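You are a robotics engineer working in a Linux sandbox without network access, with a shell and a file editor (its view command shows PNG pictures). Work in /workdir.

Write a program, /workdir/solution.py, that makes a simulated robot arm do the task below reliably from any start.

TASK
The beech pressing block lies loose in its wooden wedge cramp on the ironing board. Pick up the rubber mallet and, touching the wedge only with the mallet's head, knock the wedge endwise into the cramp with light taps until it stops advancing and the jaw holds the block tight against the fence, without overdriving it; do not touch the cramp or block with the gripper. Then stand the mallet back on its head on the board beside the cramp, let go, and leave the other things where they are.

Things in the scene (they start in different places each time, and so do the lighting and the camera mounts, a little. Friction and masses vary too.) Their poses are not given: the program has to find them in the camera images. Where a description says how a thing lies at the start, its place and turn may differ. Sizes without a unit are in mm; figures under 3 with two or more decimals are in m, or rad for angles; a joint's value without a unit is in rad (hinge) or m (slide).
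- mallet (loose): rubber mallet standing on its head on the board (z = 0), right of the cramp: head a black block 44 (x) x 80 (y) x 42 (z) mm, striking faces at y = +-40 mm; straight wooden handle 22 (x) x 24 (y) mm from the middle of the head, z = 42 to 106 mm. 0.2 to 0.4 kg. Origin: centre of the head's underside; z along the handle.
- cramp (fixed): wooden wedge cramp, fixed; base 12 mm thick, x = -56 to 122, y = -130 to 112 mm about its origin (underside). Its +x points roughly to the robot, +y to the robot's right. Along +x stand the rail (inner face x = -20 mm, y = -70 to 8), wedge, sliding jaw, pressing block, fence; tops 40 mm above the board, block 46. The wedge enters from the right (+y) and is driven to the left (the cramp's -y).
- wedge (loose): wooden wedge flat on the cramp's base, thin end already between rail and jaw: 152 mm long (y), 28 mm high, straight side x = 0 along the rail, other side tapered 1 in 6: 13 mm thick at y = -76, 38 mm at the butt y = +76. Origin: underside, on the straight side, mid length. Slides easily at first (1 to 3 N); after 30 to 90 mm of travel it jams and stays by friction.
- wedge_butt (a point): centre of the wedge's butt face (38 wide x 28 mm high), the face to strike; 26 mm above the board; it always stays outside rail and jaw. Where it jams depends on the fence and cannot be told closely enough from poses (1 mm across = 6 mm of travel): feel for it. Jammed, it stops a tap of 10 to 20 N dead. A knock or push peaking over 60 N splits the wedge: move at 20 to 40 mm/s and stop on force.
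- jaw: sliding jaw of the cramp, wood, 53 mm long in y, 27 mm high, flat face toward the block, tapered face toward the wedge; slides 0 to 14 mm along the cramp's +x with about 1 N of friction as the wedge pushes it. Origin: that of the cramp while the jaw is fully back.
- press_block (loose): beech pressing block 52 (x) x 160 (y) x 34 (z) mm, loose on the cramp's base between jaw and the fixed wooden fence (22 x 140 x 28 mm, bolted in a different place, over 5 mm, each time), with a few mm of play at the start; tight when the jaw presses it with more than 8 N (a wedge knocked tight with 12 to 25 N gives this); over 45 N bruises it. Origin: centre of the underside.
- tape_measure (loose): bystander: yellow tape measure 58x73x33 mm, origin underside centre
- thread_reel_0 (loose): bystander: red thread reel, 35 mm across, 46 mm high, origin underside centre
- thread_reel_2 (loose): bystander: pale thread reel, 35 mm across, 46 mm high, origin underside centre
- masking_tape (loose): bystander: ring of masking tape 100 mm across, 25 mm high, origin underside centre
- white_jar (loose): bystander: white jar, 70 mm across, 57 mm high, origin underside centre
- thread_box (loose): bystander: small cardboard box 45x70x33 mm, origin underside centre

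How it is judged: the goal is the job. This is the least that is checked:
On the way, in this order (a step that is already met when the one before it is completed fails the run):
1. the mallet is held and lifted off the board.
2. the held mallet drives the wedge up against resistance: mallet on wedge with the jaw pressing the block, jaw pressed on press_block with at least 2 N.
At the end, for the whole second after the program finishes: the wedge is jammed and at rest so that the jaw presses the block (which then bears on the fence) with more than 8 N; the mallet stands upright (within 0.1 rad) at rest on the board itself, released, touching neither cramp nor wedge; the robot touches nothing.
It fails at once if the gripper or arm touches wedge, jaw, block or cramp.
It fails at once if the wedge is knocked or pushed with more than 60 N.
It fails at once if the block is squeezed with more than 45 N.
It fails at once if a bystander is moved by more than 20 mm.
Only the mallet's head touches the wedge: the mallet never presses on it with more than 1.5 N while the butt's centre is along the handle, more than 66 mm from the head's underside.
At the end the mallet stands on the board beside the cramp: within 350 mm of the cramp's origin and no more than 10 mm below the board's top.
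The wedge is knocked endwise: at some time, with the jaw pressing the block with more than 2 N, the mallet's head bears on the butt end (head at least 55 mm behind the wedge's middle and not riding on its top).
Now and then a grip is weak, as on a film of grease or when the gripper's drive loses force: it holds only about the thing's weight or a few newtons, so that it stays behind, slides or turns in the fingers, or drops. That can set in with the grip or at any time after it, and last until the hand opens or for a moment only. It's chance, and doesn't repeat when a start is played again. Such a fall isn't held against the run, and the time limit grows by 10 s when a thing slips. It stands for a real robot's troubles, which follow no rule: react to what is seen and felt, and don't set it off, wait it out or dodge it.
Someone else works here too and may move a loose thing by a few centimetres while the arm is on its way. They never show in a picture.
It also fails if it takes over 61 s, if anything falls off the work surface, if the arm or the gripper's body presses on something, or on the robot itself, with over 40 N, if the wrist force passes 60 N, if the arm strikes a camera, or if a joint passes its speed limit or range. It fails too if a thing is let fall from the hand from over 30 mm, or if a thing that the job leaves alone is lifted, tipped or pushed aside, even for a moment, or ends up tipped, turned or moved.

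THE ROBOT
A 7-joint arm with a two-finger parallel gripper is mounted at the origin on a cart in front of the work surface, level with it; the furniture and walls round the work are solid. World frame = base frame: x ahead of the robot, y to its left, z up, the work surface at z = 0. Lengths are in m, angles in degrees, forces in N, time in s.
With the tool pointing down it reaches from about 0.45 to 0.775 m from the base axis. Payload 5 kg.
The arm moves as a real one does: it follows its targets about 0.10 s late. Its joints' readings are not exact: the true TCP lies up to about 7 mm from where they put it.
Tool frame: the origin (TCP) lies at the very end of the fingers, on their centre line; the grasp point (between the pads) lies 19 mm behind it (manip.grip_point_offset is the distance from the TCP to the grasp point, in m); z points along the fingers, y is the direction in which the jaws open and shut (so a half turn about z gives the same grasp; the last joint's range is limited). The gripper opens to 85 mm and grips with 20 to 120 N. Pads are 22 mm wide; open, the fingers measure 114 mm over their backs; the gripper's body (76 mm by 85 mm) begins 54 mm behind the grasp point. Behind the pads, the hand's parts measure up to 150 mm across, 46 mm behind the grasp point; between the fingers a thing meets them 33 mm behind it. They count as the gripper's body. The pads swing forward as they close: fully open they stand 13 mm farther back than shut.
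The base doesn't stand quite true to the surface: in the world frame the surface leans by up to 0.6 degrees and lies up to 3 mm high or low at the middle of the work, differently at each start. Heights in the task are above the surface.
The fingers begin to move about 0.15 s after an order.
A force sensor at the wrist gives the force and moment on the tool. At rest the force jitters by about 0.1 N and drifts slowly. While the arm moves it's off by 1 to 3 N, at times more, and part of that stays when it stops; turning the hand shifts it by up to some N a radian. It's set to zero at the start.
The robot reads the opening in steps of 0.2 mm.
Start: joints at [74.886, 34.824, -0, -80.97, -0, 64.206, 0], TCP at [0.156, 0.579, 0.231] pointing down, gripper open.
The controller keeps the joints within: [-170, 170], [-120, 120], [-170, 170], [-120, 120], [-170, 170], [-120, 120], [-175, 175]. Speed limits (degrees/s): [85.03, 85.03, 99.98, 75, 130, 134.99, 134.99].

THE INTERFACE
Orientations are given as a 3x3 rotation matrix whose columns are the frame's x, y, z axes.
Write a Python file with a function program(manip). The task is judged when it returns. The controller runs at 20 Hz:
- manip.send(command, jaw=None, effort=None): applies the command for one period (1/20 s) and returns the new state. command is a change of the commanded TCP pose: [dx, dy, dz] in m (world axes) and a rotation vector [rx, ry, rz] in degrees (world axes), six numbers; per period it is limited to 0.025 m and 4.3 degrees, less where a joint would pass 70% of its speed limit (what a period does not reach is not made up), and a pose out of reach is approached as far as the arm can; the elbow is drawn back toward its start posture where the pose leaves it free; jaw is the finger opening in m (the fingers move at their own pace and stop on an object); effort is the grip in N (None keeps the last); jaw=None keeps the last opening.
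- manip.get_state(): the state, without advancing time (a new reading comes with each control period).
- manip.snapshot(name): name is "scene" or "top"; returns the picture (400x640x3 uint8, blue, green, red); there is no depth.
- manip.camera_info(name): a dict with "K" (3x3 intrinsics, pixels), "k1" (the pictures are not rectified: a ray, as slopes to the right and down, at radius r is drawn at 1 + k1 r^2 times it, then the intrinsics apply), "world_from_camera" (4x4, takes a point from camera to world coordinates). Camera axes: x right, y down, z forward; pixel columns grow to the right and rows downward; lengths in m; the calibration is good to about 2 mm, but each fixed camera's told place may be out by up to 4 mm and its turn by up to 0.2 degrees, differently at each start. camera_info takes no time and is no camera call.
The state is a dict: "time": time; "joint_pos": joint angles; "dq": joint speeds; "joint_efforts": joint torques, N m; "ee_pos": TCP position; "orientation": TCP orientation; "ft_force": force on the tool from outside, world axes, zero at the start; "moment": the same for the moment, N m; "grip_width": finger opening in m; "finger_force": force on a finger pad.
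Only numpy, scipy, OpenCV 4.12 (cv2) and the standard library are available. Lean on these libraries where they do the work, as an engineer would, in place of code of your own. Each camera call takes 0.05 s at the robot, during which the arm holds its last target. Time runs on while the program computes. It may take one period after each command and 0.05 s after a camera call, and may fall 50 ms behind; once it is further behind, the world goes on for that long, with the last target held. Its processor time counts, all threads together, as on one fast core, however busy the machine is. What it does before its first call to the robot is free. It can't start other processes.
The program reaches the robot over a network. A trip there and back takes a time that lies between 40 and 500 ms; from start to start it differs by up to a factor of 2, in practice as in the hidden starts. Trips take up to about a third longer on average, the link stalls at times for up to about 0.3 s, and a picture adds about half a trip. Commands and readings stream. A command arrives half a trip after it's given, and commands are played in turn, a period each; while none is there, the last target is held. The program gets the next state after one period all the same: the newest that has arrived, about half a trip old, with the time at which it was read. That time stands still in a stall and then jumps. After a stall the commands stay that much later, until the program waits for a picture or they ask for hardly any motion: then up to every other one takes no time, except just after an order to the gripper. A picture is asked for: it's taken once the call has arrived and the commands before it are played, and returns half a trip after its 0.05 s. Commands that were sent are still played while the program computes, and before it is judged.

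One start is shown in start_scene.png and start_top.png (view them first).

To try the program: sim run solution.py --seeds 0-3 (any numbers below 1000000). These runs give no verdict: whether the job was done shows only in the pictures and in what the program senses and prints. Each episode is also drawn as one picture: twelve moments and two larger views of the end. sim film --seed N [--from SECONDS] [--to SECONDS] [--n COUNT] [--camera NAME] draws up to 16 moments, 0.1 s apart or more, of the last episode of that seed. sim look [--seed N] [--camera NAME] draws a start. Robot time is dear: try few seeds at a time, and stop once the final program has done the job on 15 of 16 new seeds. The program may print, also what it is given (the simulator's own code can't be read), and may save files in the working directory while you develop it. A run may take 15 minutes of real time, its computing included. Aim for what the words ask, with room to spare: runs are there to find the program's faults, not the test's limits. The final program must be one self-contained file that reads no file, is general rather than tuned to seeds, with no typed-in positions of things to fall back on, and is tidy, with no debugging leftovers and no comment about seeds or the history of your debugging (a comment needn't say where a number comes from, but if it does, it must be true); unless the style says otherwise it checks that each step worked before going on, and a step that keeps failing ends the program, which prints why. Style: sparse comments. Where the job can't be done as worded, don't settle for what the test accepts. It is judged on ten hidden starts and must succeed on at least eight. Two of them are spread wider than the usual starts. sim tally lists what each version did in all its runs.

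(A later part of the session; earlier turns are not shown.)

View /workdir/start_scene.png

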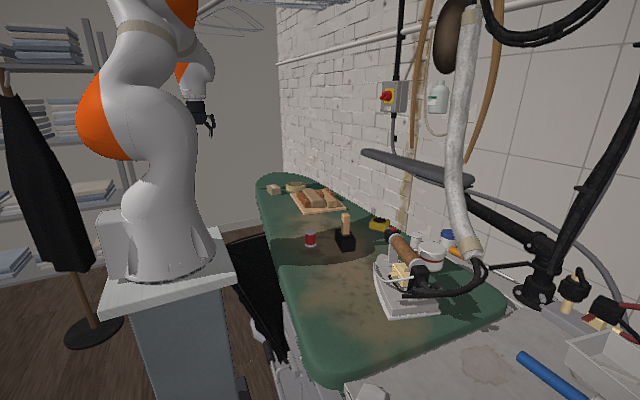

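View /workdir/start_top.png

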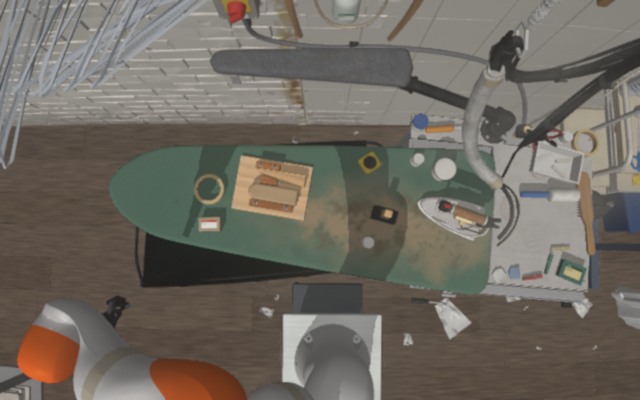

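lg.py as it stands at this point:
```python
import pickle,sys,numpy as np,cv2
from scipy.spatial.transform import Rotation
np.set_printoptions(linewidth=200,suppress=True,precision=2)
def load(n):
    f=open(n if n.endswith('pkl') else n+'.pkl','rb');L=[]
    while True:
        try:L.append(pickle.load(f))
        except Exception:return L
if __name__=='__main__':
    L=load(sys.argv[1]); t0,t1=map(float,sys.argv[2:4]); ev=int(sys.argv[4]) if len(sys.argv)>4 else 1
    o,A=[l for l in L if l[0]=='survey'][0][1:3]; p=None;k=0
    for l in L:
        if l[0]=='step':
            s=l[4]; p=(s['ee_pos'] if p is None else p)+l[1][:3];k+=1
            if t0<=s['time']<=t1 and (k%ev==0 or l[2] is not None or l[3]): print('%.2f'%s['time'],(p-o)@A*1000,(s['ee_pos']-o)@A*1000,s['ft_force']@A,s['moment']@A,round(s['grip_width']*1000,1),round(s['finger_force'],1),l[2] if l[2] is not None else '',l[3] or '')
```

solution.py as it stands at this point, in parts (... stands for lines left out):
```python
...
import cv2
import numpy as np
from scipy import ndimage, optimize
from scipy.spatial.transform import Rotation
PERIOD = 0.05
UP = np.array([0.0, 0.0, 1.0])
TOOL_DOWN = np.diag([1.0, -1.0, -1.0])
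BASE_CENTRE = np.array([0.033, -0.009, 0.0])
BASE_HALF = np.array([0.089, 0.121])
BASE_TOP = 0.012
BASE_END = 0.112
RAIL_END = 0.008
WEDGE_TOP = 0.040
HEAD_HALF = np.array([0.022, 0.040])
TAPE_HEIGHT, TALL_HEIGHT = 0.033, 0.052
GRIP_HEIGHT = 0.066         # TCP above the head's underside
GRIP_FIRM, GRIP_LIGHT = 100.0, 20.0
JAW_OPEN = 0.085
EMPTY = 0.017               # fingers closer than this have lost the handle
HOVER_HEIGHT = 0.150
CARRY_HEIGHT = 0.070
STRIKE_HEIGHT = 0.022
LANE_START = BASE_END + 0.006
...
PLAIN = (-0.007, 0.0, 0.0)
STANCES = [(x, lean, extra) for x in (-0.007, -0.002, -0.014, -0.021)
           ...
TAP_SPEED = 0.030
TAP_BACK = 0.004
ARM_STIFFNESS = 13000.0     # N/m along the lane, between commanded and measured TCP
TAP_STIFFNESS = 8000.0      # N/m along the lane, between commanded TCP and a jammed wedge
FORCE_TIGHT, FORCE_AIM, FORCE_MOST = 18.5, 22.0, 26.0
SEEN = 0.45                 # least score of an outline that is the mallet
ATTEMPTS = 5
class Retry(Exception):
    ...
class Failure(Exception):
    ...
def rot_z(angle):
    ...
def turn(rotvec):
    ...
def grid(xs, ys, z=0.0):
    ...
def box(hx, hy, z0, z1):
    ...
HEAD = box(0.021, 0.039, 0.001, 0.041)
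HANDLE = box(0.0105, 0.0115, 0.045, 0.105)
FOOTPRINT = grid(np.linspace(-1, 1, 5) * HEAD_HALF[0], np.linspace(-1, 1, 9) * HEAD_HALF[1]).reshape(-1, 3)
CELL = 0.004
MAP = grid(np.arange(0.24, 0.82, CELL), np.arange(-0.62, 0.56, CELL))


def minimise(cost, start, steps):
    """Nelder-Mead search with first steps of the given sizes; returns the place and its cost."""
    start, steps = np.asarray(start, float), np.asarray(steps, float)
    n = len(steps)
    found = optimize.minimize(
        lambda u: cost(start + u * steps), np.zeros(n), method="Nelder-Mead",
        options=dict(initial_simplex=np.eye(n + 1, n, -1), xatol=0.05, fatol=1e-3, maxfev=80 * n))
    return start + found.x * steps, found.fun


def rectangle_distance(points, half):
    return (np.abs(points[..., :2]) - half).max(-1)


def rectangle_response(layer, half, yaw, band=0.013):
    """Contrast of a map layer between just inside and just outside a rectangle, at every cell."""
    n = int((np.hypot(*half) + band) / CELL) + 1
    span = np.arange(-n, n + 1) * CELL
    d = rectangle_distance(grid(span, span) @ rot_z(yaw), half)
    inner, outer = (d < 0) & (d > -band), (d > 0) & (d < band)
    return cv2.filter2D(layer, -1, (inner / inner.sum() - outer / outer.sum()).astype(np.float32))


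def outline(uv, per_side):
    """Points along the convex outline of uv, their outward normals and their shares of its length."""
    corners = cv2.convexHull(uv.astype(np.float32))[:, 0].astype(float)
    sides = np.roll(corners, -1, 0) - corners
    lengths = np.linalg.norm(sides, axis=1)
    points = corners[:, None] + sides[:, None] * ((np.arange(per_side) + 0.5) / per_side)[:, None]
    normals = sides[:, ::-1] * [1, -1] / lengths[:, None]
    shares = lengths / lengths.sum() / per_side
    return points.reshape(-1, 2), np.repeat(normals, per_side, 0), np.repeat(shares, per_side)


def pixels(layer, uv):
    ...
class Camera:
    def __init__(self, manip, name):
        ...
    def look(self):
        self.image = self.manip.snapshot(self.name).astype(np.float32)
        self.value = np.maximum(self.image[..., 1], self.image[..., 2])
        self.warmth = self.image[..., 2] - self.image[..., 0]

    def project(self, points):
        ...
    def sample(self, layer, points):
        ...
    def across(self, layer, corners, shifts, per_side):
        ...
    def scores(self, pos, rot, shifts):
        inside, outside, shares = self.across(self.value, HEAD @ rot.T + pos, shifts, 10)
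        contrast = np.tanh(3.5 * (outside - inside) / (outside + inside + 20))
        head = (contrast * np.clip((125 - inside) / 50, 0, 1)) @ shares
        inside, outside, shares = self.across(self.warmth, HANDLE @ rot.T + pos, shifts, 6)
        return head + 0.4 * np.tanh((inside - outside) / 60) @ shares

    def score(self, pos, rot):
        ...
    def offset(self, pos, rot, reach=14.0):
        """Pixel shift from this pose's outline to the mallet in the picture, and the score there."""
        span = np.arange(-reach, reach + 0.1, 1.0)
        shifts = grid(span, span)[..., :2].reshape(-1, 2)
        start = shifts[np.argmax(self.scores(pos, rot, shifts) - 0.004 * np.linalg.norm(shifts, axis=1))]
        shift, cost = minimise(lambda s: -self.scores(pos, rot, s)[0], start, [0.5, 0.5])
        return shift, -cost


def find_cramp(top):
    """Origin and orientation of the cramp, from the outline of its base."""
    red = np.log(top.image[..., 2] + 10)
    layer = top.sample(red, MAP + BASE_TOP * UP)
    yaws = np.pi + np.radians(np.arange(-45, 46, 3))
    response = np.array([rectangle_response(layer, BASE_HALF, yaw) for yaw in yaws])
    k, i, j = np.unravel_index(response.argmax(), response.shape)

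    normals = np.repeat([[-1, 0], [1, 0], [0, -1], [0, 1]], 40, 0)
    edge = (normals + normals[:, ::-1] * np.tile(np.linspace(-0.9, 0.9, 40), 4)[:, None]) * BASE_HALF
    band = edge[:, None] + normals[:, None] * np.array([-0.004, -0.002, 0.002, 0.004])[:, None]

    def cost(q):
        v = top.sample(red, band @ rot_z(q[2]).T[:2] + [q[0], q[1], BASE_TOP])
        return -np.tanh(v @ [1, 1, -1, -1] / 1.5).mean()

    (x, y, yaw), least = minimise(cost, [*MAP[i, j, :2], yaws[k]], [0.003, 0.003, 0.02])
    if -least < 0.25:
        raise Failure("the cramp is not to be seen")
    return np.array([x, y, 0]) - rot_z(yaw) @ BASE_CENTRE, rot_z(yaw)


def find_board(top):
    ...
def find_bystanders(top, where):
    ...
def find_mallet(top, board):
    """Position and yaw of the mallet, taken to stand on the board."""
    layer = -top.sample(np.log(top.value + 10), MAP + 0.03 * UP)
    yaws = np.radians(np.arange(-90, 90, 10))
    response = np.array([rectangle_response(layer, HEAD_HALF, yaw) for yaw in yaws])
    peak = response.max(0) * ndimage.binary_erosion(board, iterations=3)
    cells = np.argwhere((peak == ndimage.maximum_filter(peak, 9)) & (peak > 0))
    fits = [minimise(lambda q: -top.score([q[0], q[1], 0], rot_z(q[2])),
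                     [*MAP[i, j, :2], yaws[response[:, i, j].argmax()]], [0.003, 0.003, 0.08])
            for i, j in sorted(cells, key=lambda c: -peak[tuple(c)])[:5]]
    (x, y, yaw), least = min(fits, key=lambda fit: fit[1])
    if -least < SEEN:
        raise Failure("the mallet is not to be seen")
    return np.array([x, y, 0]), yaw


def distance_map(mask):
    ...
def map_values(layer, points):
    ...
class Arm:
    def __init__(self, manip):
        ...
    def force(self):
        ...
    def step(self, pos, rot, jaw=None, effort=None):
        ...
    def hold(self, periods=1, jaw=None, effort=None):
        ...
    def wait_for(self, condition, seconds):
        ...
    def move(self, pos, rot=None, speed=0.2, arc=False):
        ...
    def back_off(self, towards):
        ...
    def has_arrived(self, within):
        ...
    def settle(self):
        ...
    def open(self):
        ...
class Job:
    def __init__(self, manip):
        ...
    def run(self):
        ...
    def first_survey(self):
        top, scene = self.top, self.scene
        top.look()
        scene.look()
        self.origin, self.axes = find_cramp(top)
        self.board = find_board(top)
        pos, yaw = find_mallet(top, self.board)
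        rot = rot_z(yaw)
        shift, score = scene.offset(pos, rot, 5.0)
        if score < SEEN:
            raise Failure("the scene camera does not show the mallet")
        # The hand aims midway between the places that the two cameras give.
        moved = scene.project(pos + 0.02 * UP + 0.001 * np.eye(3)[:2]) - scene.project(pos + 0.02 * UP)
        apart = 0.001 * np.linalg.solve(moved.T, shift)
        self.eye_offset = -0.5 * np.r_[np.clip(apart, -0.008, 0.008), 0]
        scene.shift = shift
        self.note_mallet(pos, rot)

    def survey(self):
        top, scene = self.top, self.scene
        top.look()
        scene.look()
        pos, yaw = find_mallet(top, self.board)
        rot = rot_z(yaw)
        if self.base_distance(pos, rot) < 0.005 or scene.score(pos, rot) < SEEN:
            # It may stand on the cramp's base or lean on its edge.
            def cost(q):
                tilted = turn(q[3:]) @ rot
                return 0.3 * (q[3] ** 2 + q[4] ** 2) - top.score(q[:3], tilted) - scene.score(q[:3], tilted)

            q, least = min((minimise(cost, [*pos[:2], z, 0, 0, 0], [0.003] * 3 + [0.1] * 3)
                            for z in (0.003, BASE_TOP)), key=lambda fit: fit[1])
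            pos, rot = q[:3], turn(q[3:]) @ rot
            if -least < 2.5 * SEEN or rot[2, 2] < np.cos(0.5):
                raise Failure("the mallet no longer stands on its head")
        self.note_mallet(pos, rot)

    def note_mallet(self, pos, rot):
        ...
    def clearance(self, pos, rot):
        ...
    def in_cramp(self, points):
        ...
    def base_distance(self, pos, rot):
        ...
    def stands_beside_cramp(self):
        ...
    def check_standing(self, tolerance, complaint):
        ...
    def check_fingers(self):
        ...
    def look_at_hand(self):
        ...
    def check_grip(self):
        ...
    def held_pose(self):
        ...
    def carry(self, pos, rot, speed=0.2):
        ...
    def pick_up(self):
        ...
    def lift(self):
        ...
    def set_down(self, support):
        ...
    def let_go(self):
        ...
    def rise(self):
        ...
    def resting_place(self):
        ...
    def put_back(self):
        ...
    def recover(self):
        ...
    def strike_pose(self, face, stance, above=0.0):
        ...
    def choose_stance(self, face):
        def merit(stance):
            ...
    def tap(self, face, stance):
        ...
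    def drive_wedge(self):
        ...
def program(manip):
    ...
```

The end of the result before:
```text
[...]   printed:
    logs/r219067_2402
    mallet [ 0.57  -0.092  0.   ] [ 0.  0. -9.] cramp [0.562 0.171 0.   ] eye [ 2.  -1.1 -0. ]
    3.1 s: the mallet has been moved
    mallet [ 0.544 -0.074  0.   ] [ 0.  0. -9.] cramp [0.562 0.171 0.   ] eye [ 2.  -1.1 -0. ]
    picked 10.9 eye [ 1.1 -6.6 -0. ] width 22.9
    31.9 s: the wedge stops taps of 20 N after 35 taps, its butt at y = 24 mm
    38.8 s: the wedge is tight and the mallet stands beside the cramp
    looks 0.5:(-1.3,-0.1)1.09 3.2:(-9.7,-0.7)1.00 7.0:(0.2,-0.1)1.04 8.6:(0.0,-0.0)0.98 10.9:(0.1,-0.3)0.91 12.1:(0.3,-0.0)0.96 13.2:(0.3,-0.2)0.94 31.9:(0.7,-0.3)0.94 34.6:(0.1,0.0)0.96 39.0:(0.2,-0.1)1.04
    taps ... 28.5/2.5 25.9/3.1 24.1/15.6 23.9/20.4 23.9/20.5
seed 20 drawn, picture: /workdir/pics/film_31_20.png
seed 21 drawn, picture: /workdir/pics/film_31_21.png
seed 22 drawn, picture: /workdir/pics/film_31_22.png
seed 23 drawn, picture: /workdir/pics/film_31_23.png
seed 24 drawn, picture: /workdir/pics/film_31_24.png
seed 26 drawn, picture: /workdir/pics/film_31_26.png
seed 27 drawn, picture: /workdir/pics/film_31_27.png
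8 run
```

```bash
cd /workdir; cat > t6.py <<'E'
from lg import load
from solution import *
import sys
L=load(sys.argv[1]); info={l[1]:l[2] for l in L if l[0]=='info'}; P={l[1]:l[2] for l in L if l[0]=='pic'}
class M:
    def camera_info(s,k): return info[k]
    def snapshot(s,k): return P[k]
top=Camera(M(),'top'); top.look(); b=find_board(top)
im=top.sample(top.image,MAP).astype(np.uint8); im[~b]//=3
a=cv2.resize(im[::-1,::-1],None,fx=3,fy=3)
t=cv2.resize(P['top'][125:295,230:490],None,fx=4,fy=4,interpolation=cv2.INTER_CUBIC); s=cv2.resize(P['scene'][150:286,255:425],None,fx=5,fy=5,interpolation=cv2.INTER_CUBIC)
r=np.hstack([t,s]); o=np.zeros((a.shape[0],r.shape[1],3),np.uint8); o[:,:a.shape[1]]=a
cv2.imwrite('z.png',np.vstack([r,o]))
import solution; solution.SEEN=0
pos,yaw=find_mallet(top,b); print(pos,yaw,top.score(pos,rot_z(yaw))); u,v=top.project(pos+.04*UP).astype(int); print(top.value[v-8:v+9:2,u-14:u+15:2].astype(int))
E
python3 t6.py logs/r219062_2386
```

View /workdir/z.png

```text
[ 0.59 -0.18  0.  ] -1.7935673674216532 0.3400503513761496
[[118 111 189 196  74  70  73  73  71  87 191 156 118 125 124]
 [119 114 195 193  71  70  72  74  76  85 181 140 117 125 123]
 [120 117 200 218 108  68  71  75  77 109 204 130 117 124 126]
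 [122 121 203 227 192 111  76  79 103 179 211 120 122 123 124]
 [122 115 161 186 192 186 153 162 192 218 202 122 118 122 126]
 [129 115  96 114 125 131 138 144 150 157 147 126 122 127 127]
 [132 120  93  93  93  93  92  86  84  87  84 114 126 130 128]
 [132 121  93  94  94  93  87  80  79  79  78  89 114 130 129]
 [123 113  86  86  88  87  80  79  80  79  78  87 113 131 128]]
```

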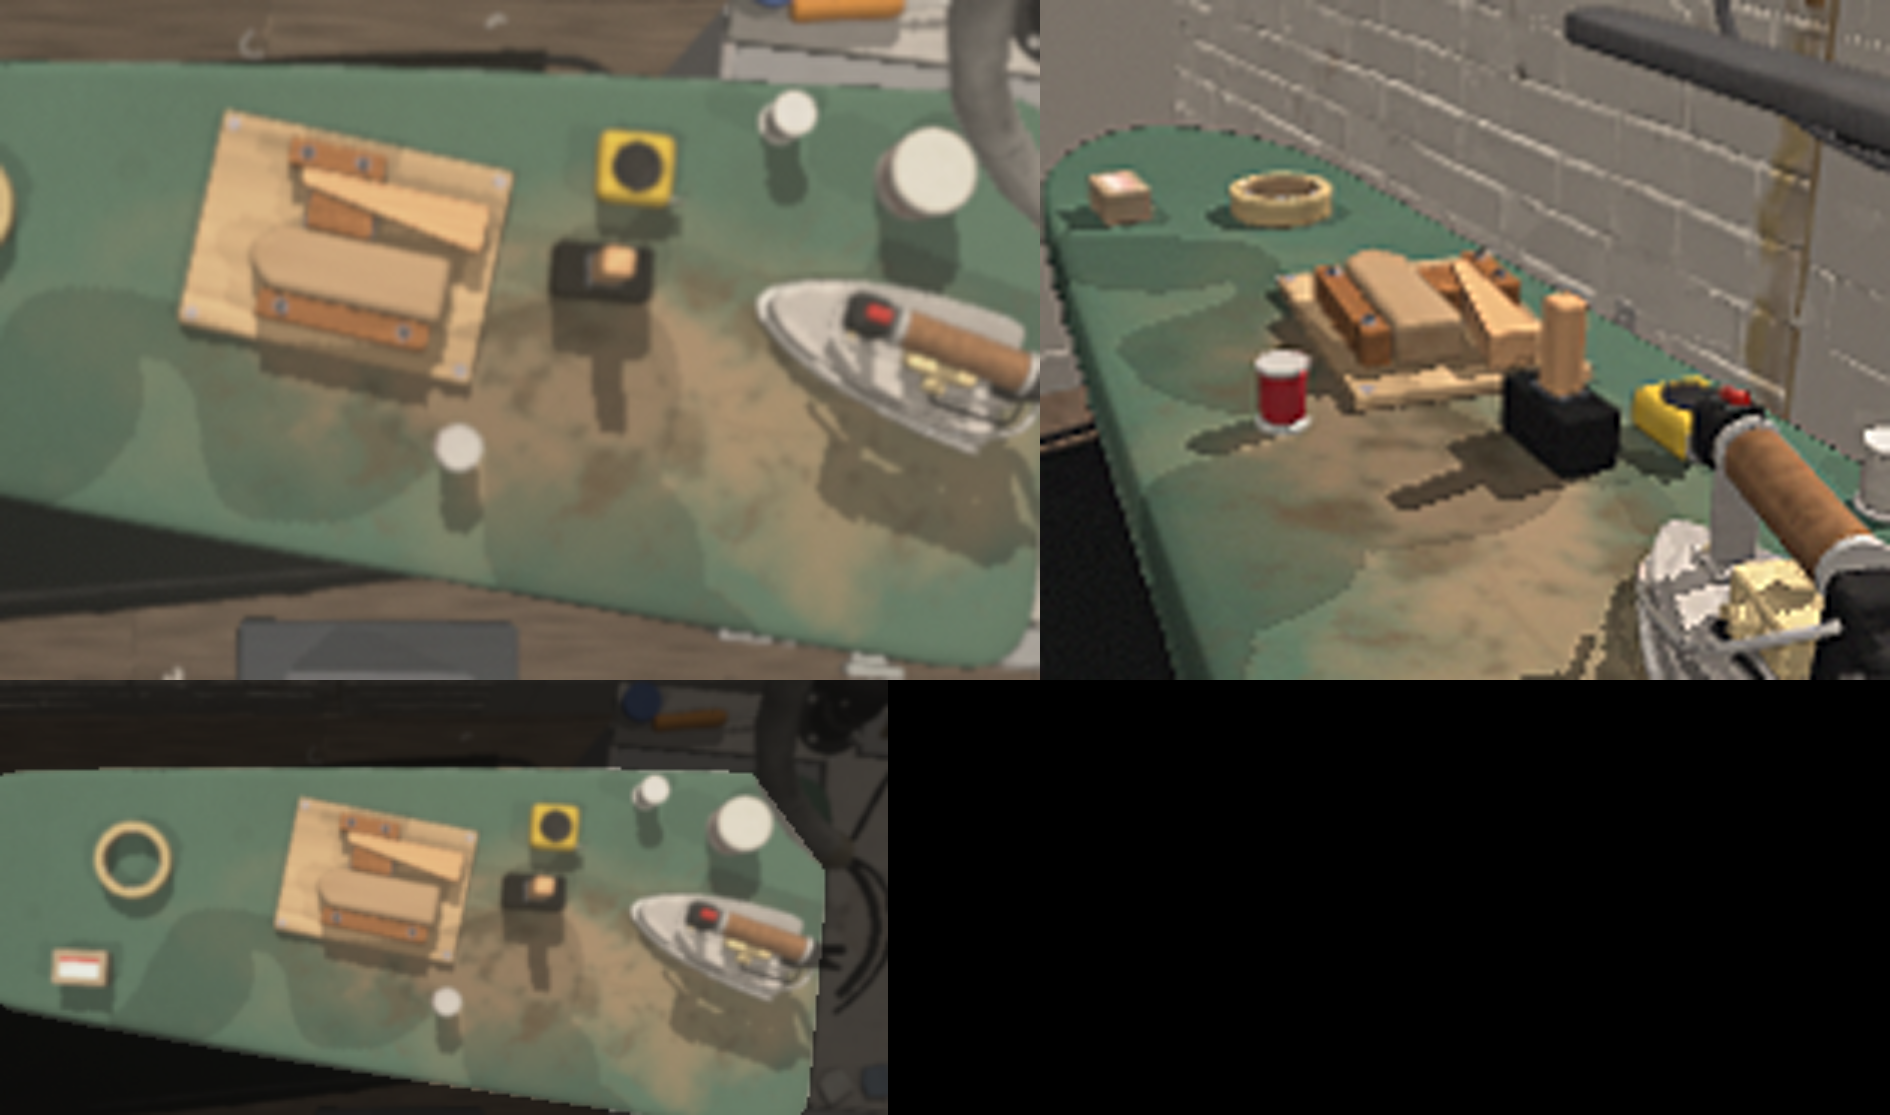

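```bash
cd /workdir; cat > getlook.sh <<'E'
for s in $(seq $1 $2); do f=$(sim look --seed $s --camera top | sed 's/picture: //'); mv $f looks/$s.png; done
E
bash getlook.sh 248 359; cat > t7.py <<'E'
exec(open('t4.py').read().split('t=[]')[0])
from lg import load
for f in glob.glob('logs/r*.pkl'):
    L=load(f); items.append((f[-8:-4],[l[2] for l in L if l[0]=='pic'][0],[l[2] for l in L if l[0]=='info'][0]))
solution.SEEN=0
R=[]
mm=solution.minimise
for name,img,info in items:
    top=Camera(M(img,info),'top'); top.look(); b=find_board(top); F=[]
    def m2(*a):
        r=mm(*a); F.append(r); return r
    solution.minimise=m2; o,A=find_cramp(top); cs=-F.pop()[1]
    pos,yaw=find_mallet(top,b)
    other=max([-f[1] for f in F if np.linalg.norm(f[0][:2]-pos[:2])>.02]+[0]); rank=int(np.argmin([f[1] for f in F]))
    S=5;h=20;c=top.project(pos+.03*UP).astype(int); im=cv2.resize(img[c[1]-h:c[1]+h,c[0]-h:c[0]+h],None,fx=S,fy=S,interpolation=cv2.INTER_CUBIC)
    cv2.polylines(im,[cv2.convexHull(((top.project(HEAD@rot_z(yaw).T+pos)-c+h+.5)*S-.5).astype(np.int32))],True,(255,0,255),1)
    sc=top.score(pos,rot_z(yaw)); cv2.putText(im,'%s %.2f %.2f r%d'%(name,sc,other,rank),(2,14),0,.5,(0,255,255))
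    R.append((sc-other,sc,other,rank,name,cs,im,pos,yaw,o))
R.sort(key=lambda r:r[0])
print(len(R),'min score',min(r[1] for r in R),'max other',max(r[2] for r in R),'ranks',np.bincount([r[3] for r in R]),'cramp',sorted(round(r[5],2) for r in R)[:5])
P=np.array([[*r[7][:2],np.degrees(r[8]),*r[9][:2]] for r in R]); print(P.min(0).round(3),P.max(0).round(3))
cv2.imwrite('z.png',np.vstack([np.hstack([r[6] for r in R[i:i+9]]) for i in range(0,27,9)]))
E
python3 t7.py; python3 - <<'E'
exec(open('ed.py').read())
rep("        self.value = np.maximum(self.image[..., 1], self.image[..., 2])\n","""        # The rubber is both dark and colourless, which tells it from shadows on the board.
        blue, green, red = cv2.split(self.image)
        self.value = 2.2 * np.maximum(green, red) - 1.2 * np.minimum(blue, red)
""")
rep("self.image[..., 2] - self.image[..., 0]","red - blue")
rep("np.clip((125 - inside) / 50, 0, 1)","np.clip((175 - inside) / 60, 0, 1)")
save()
E
python3 t7.py
```

View /workdir/z.png

```text
Traceback (most recent call last):
  File "/workdir/t7.py", line 12, in <module>
    solution.minimise=m2; o,A=find_cramp(top); cs=-F.pop()[1]
                              ~~~~~~~~~~^^^^^
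  File "/workdir/solution.py", line 189, in find_cramp
    raise Failure("the cramp is not to be seen")
solution.Failure: the cramp is not to be seen
Traceback (most recent call last):
  File "/workdir/t7.py", line 12, in <module>
    solution.minimise=m2; o,A=find_cramp(top); cs=-F.pop()[1]
                              ~~~~~~~~~~^^^^^
  File "/workdir/solution.py", line 191, in find_cramp
    raise Failure("the cramp is not to be seen")
solution.Failure: the cramp is not to be seen
```

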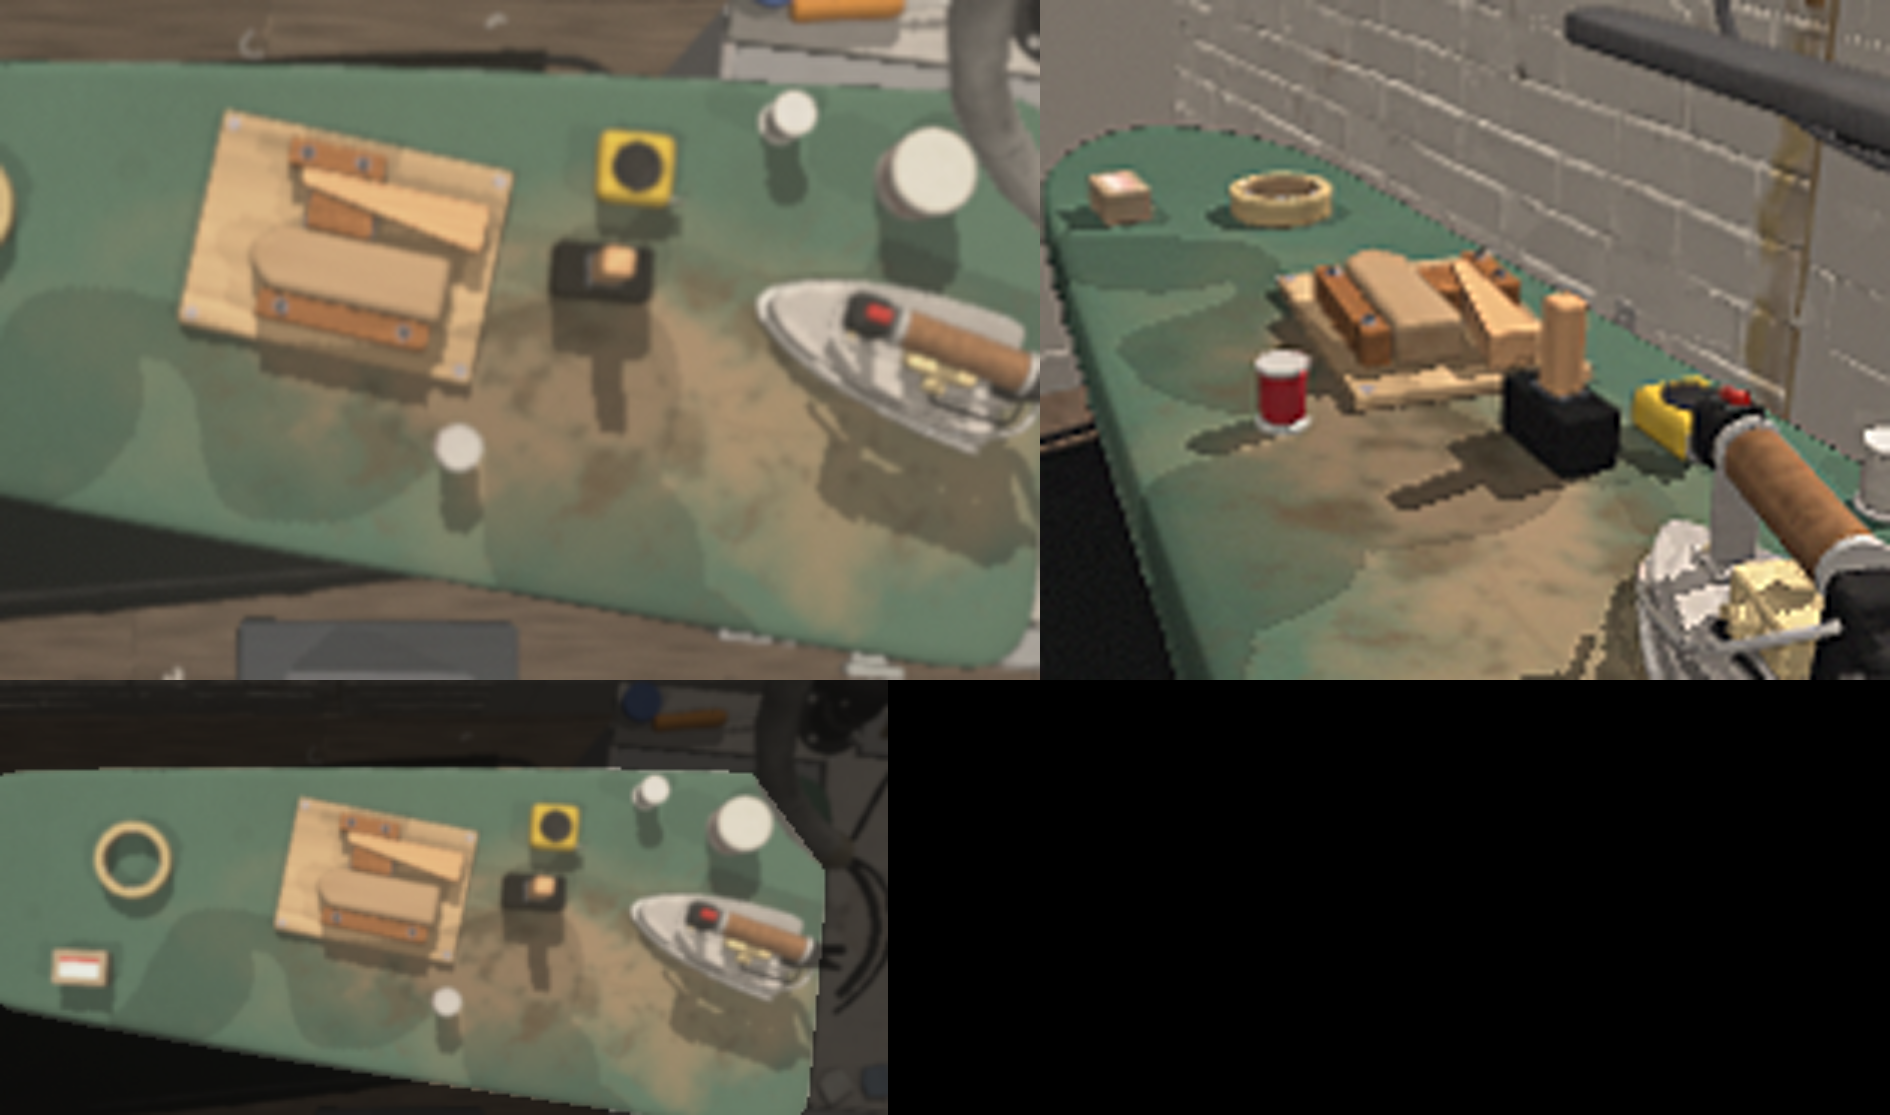

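```bash
cd /workdir; cat > t8.py <<'E'
exec(open('t4.py').read().split('t=[]')[0])
R=[];mm=solution.minimise
for name,img,info in items:
    top=Camera(M(img,info),'top'); top.look(); F=[]
    def m2(*a):
        r=mm(*a); F.append(r); return r
    solution.minimise=m2
    try: find_cramp(top)
    except Failure: pass
    q,f=min(F,key=lambda r:r[1])
    im=cv2.resize(img[120:300,170:440],None,fx=1.7,fy=1.7)
    cv2.polylines(im,[cv2.convexHull((top.project(box(*BASE_HALF,.012,.012)@rot_z(q[2]).T+[q[0],q[1],0])-[169.5,119.5]).astype(np.float32)*1.7).astype(np.int32)],True,(255,0,255),1)
    cv2.putText(im,'%s %.2f'%(name,-f),(2,14),0,.5,(0,255,255)); R.append((-f,im))
R.sort(key=lambda r:r[0])
cv2.imwrite('z.png',np.vstack([np.hstack([r[1] for r in R[i:i+4]]) for i in range(0,12,4)]))
E
python3 t8.py
```

View /workdir/z.png

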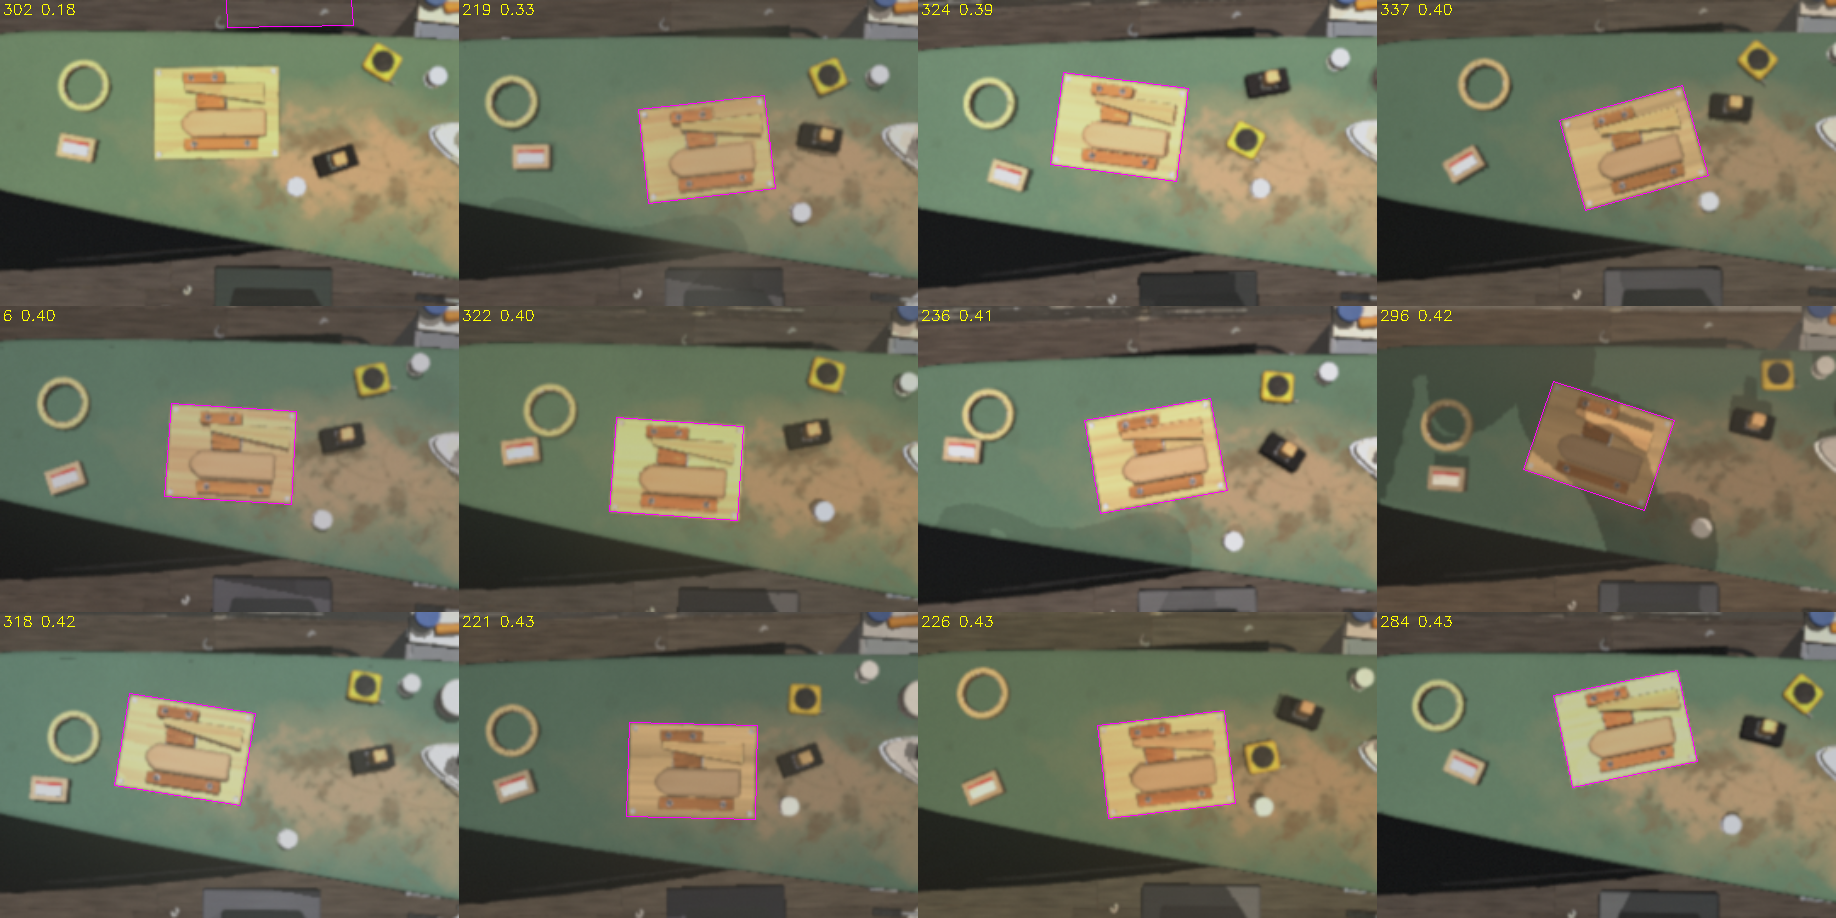

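```bash
cd /workdir; python3 - <<'E'
exec(open('ed.py').read())
rep(between("def rectangle_response","def outline"),'''def rectangle_candidates(layer, half, yaws, where, count):
    """The (x, y, yaw) at which a map layer is most clearly higher inside a rectangle than round it."""
    band = 0.013
    n = int((np.hypot(*half) + band) / CELL) + 1
    span = np.arange(-n, n + 1) * CELL
    responses = []
    for yaw in yaws:
        d = rectangle_distance(grid(span, span) @ rot_z(yaw), half)
        inner, outer = (d < 0) & (d > -band), (d > 0) & (d < band)
        responses.append(cv2.filter2D(layer, -1, (inner / inner.sum() - outer / outer.sum()).astype(np.float32)))
    peak = np.where(distance_map(~where) > 0.7 * half.min(), np.max(responses, 0), -np.inf)
    yaw = yaws[np.argmax(responses, 0)]
    cells = np.argwhere(peak == ndimage.maximum_filter(peak, 9))
    return [[*MAP[i, j, :2], yaw[i, j]] for i, j in sorted(cells, key=lambda c: -peak[tuple(c)])[:count]]


''')
rep("def find_cramp(top):","def find_cramp(top, board):")
rep(between("    layer = top.sample(red, MAP + BASE_TOP","    normals = np.repeat([[-1"),'''    yaws = np.pi + np.radians(np.arange(-45, 46, 3))
    starts = rectangle_candidates(top.sample(red, MAP + BASE_TOP * UP), BASE_HALF, yaws, board, 4)
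''')
rep("np.tanh(v @ [1, 1, -1, -1] / 1.5)","np.tanh(v @ [1, 1, -1, -1] / 0.8)")
rep('''minimise(cost, [*MAP[i, j, :2], yaws[k]], [0.003, 0.003, 0.02])
    if -least < 0.25:''','''minimise(cost, starts, [0.003, 0.003, 0.02])
    if -least < 0.35:''')
rep(between("def minimise","def rectangle_distance"),'''def minimise(cost, starts, steps):
    """Nelder-Mead search from each start, with first steps as given; returns the best place and its cost."""
    n = len(steps)
    options = dict(initial_simplex=np.eye(n + 1, n, -1), xatol=0.05, fatol=1e-3, maxfev=80 * n)
    fits = []
    for start in starts:
        found = optimize.minimize(lambda u: cost(start + u * steps), np.zeros(n), method="Nelder-Mead",
                                  options=options)
        fits.append((start + found.x * steps, found.fun))
    return min(fits, key=lambda fit: fit[1])


''')
rep("self.scores(pos, rot, s)[0], start,","self.scores(pos, rot, s)[0], [start],")
rep(between("    yaws = np.radians(np.arange(-90","    if -least < SEEN:"),'''    starts = rectangle_candidates(layer, HEAD_HALF, np.radians(np.arange(-90, 90, 10)), board, 7)
    (x, y, yaw), least = minimise(lambda q: -top.score([q[0], q[1], 0], rot_z(q[2])), starts, [0.003, 0.003, 0.08])
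''')
rep(between("            q, least = min((minimise","            pos, rot = q[:3]"),'''            starts = [[*pos[:2], z, 0, 0, 0] for z in (0.003, BASE_TOP)]
            q, least = minimise(cost, starts, [0.003] * 3 + [0.1] * 3)
''')
rep('''        self.origin, self.axes = find_cramp(top)
        self.board = find_board(top)
''','''        self.board = find_board(top)
        self.origin, self.axes = find_cramp(top, self.board)
''')
save()
for f in ('t7.py',):
    t=open(f).read().replace("r=mm(*a); F.append(r); return r","F.extend(mm(a[0],[x],a[2]) for x in a[1]); return min(F,key=lambda f:f[1])").replace("o,A=find_cramp(top); cs=-F.pop()[1]","o,A=find_cramp(top,b); F.sort(key=lambda f:f[1]); cs=-F[0][1]; CO.append(max([-f[1] for f in F if np.linalg.norm(f[0][:2]-F[0][0][:2])>.01]+[0])); F.clear()").replace("R=[]","R=[];CO=[]")+"print('cramp other',max(CO))\n"
    open(f,'w').write(t)
E
python3 t7.py
```

View /workdir/z.png

```text
189 min score 0.39737971999116106 max other 0.5303125061954581 ranks [179   8   1   0   1] cramp [np.float64(0.56), np.float64(0.57), np.float64(0.63), np.float64(0.64), np.float64(0.65)]
[  0.41  -0.22 -56.16   0.46   0.05] [ 0.64 -0.05 91.68  0.64  0.22]
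cramp other 0.5402528832765368
```

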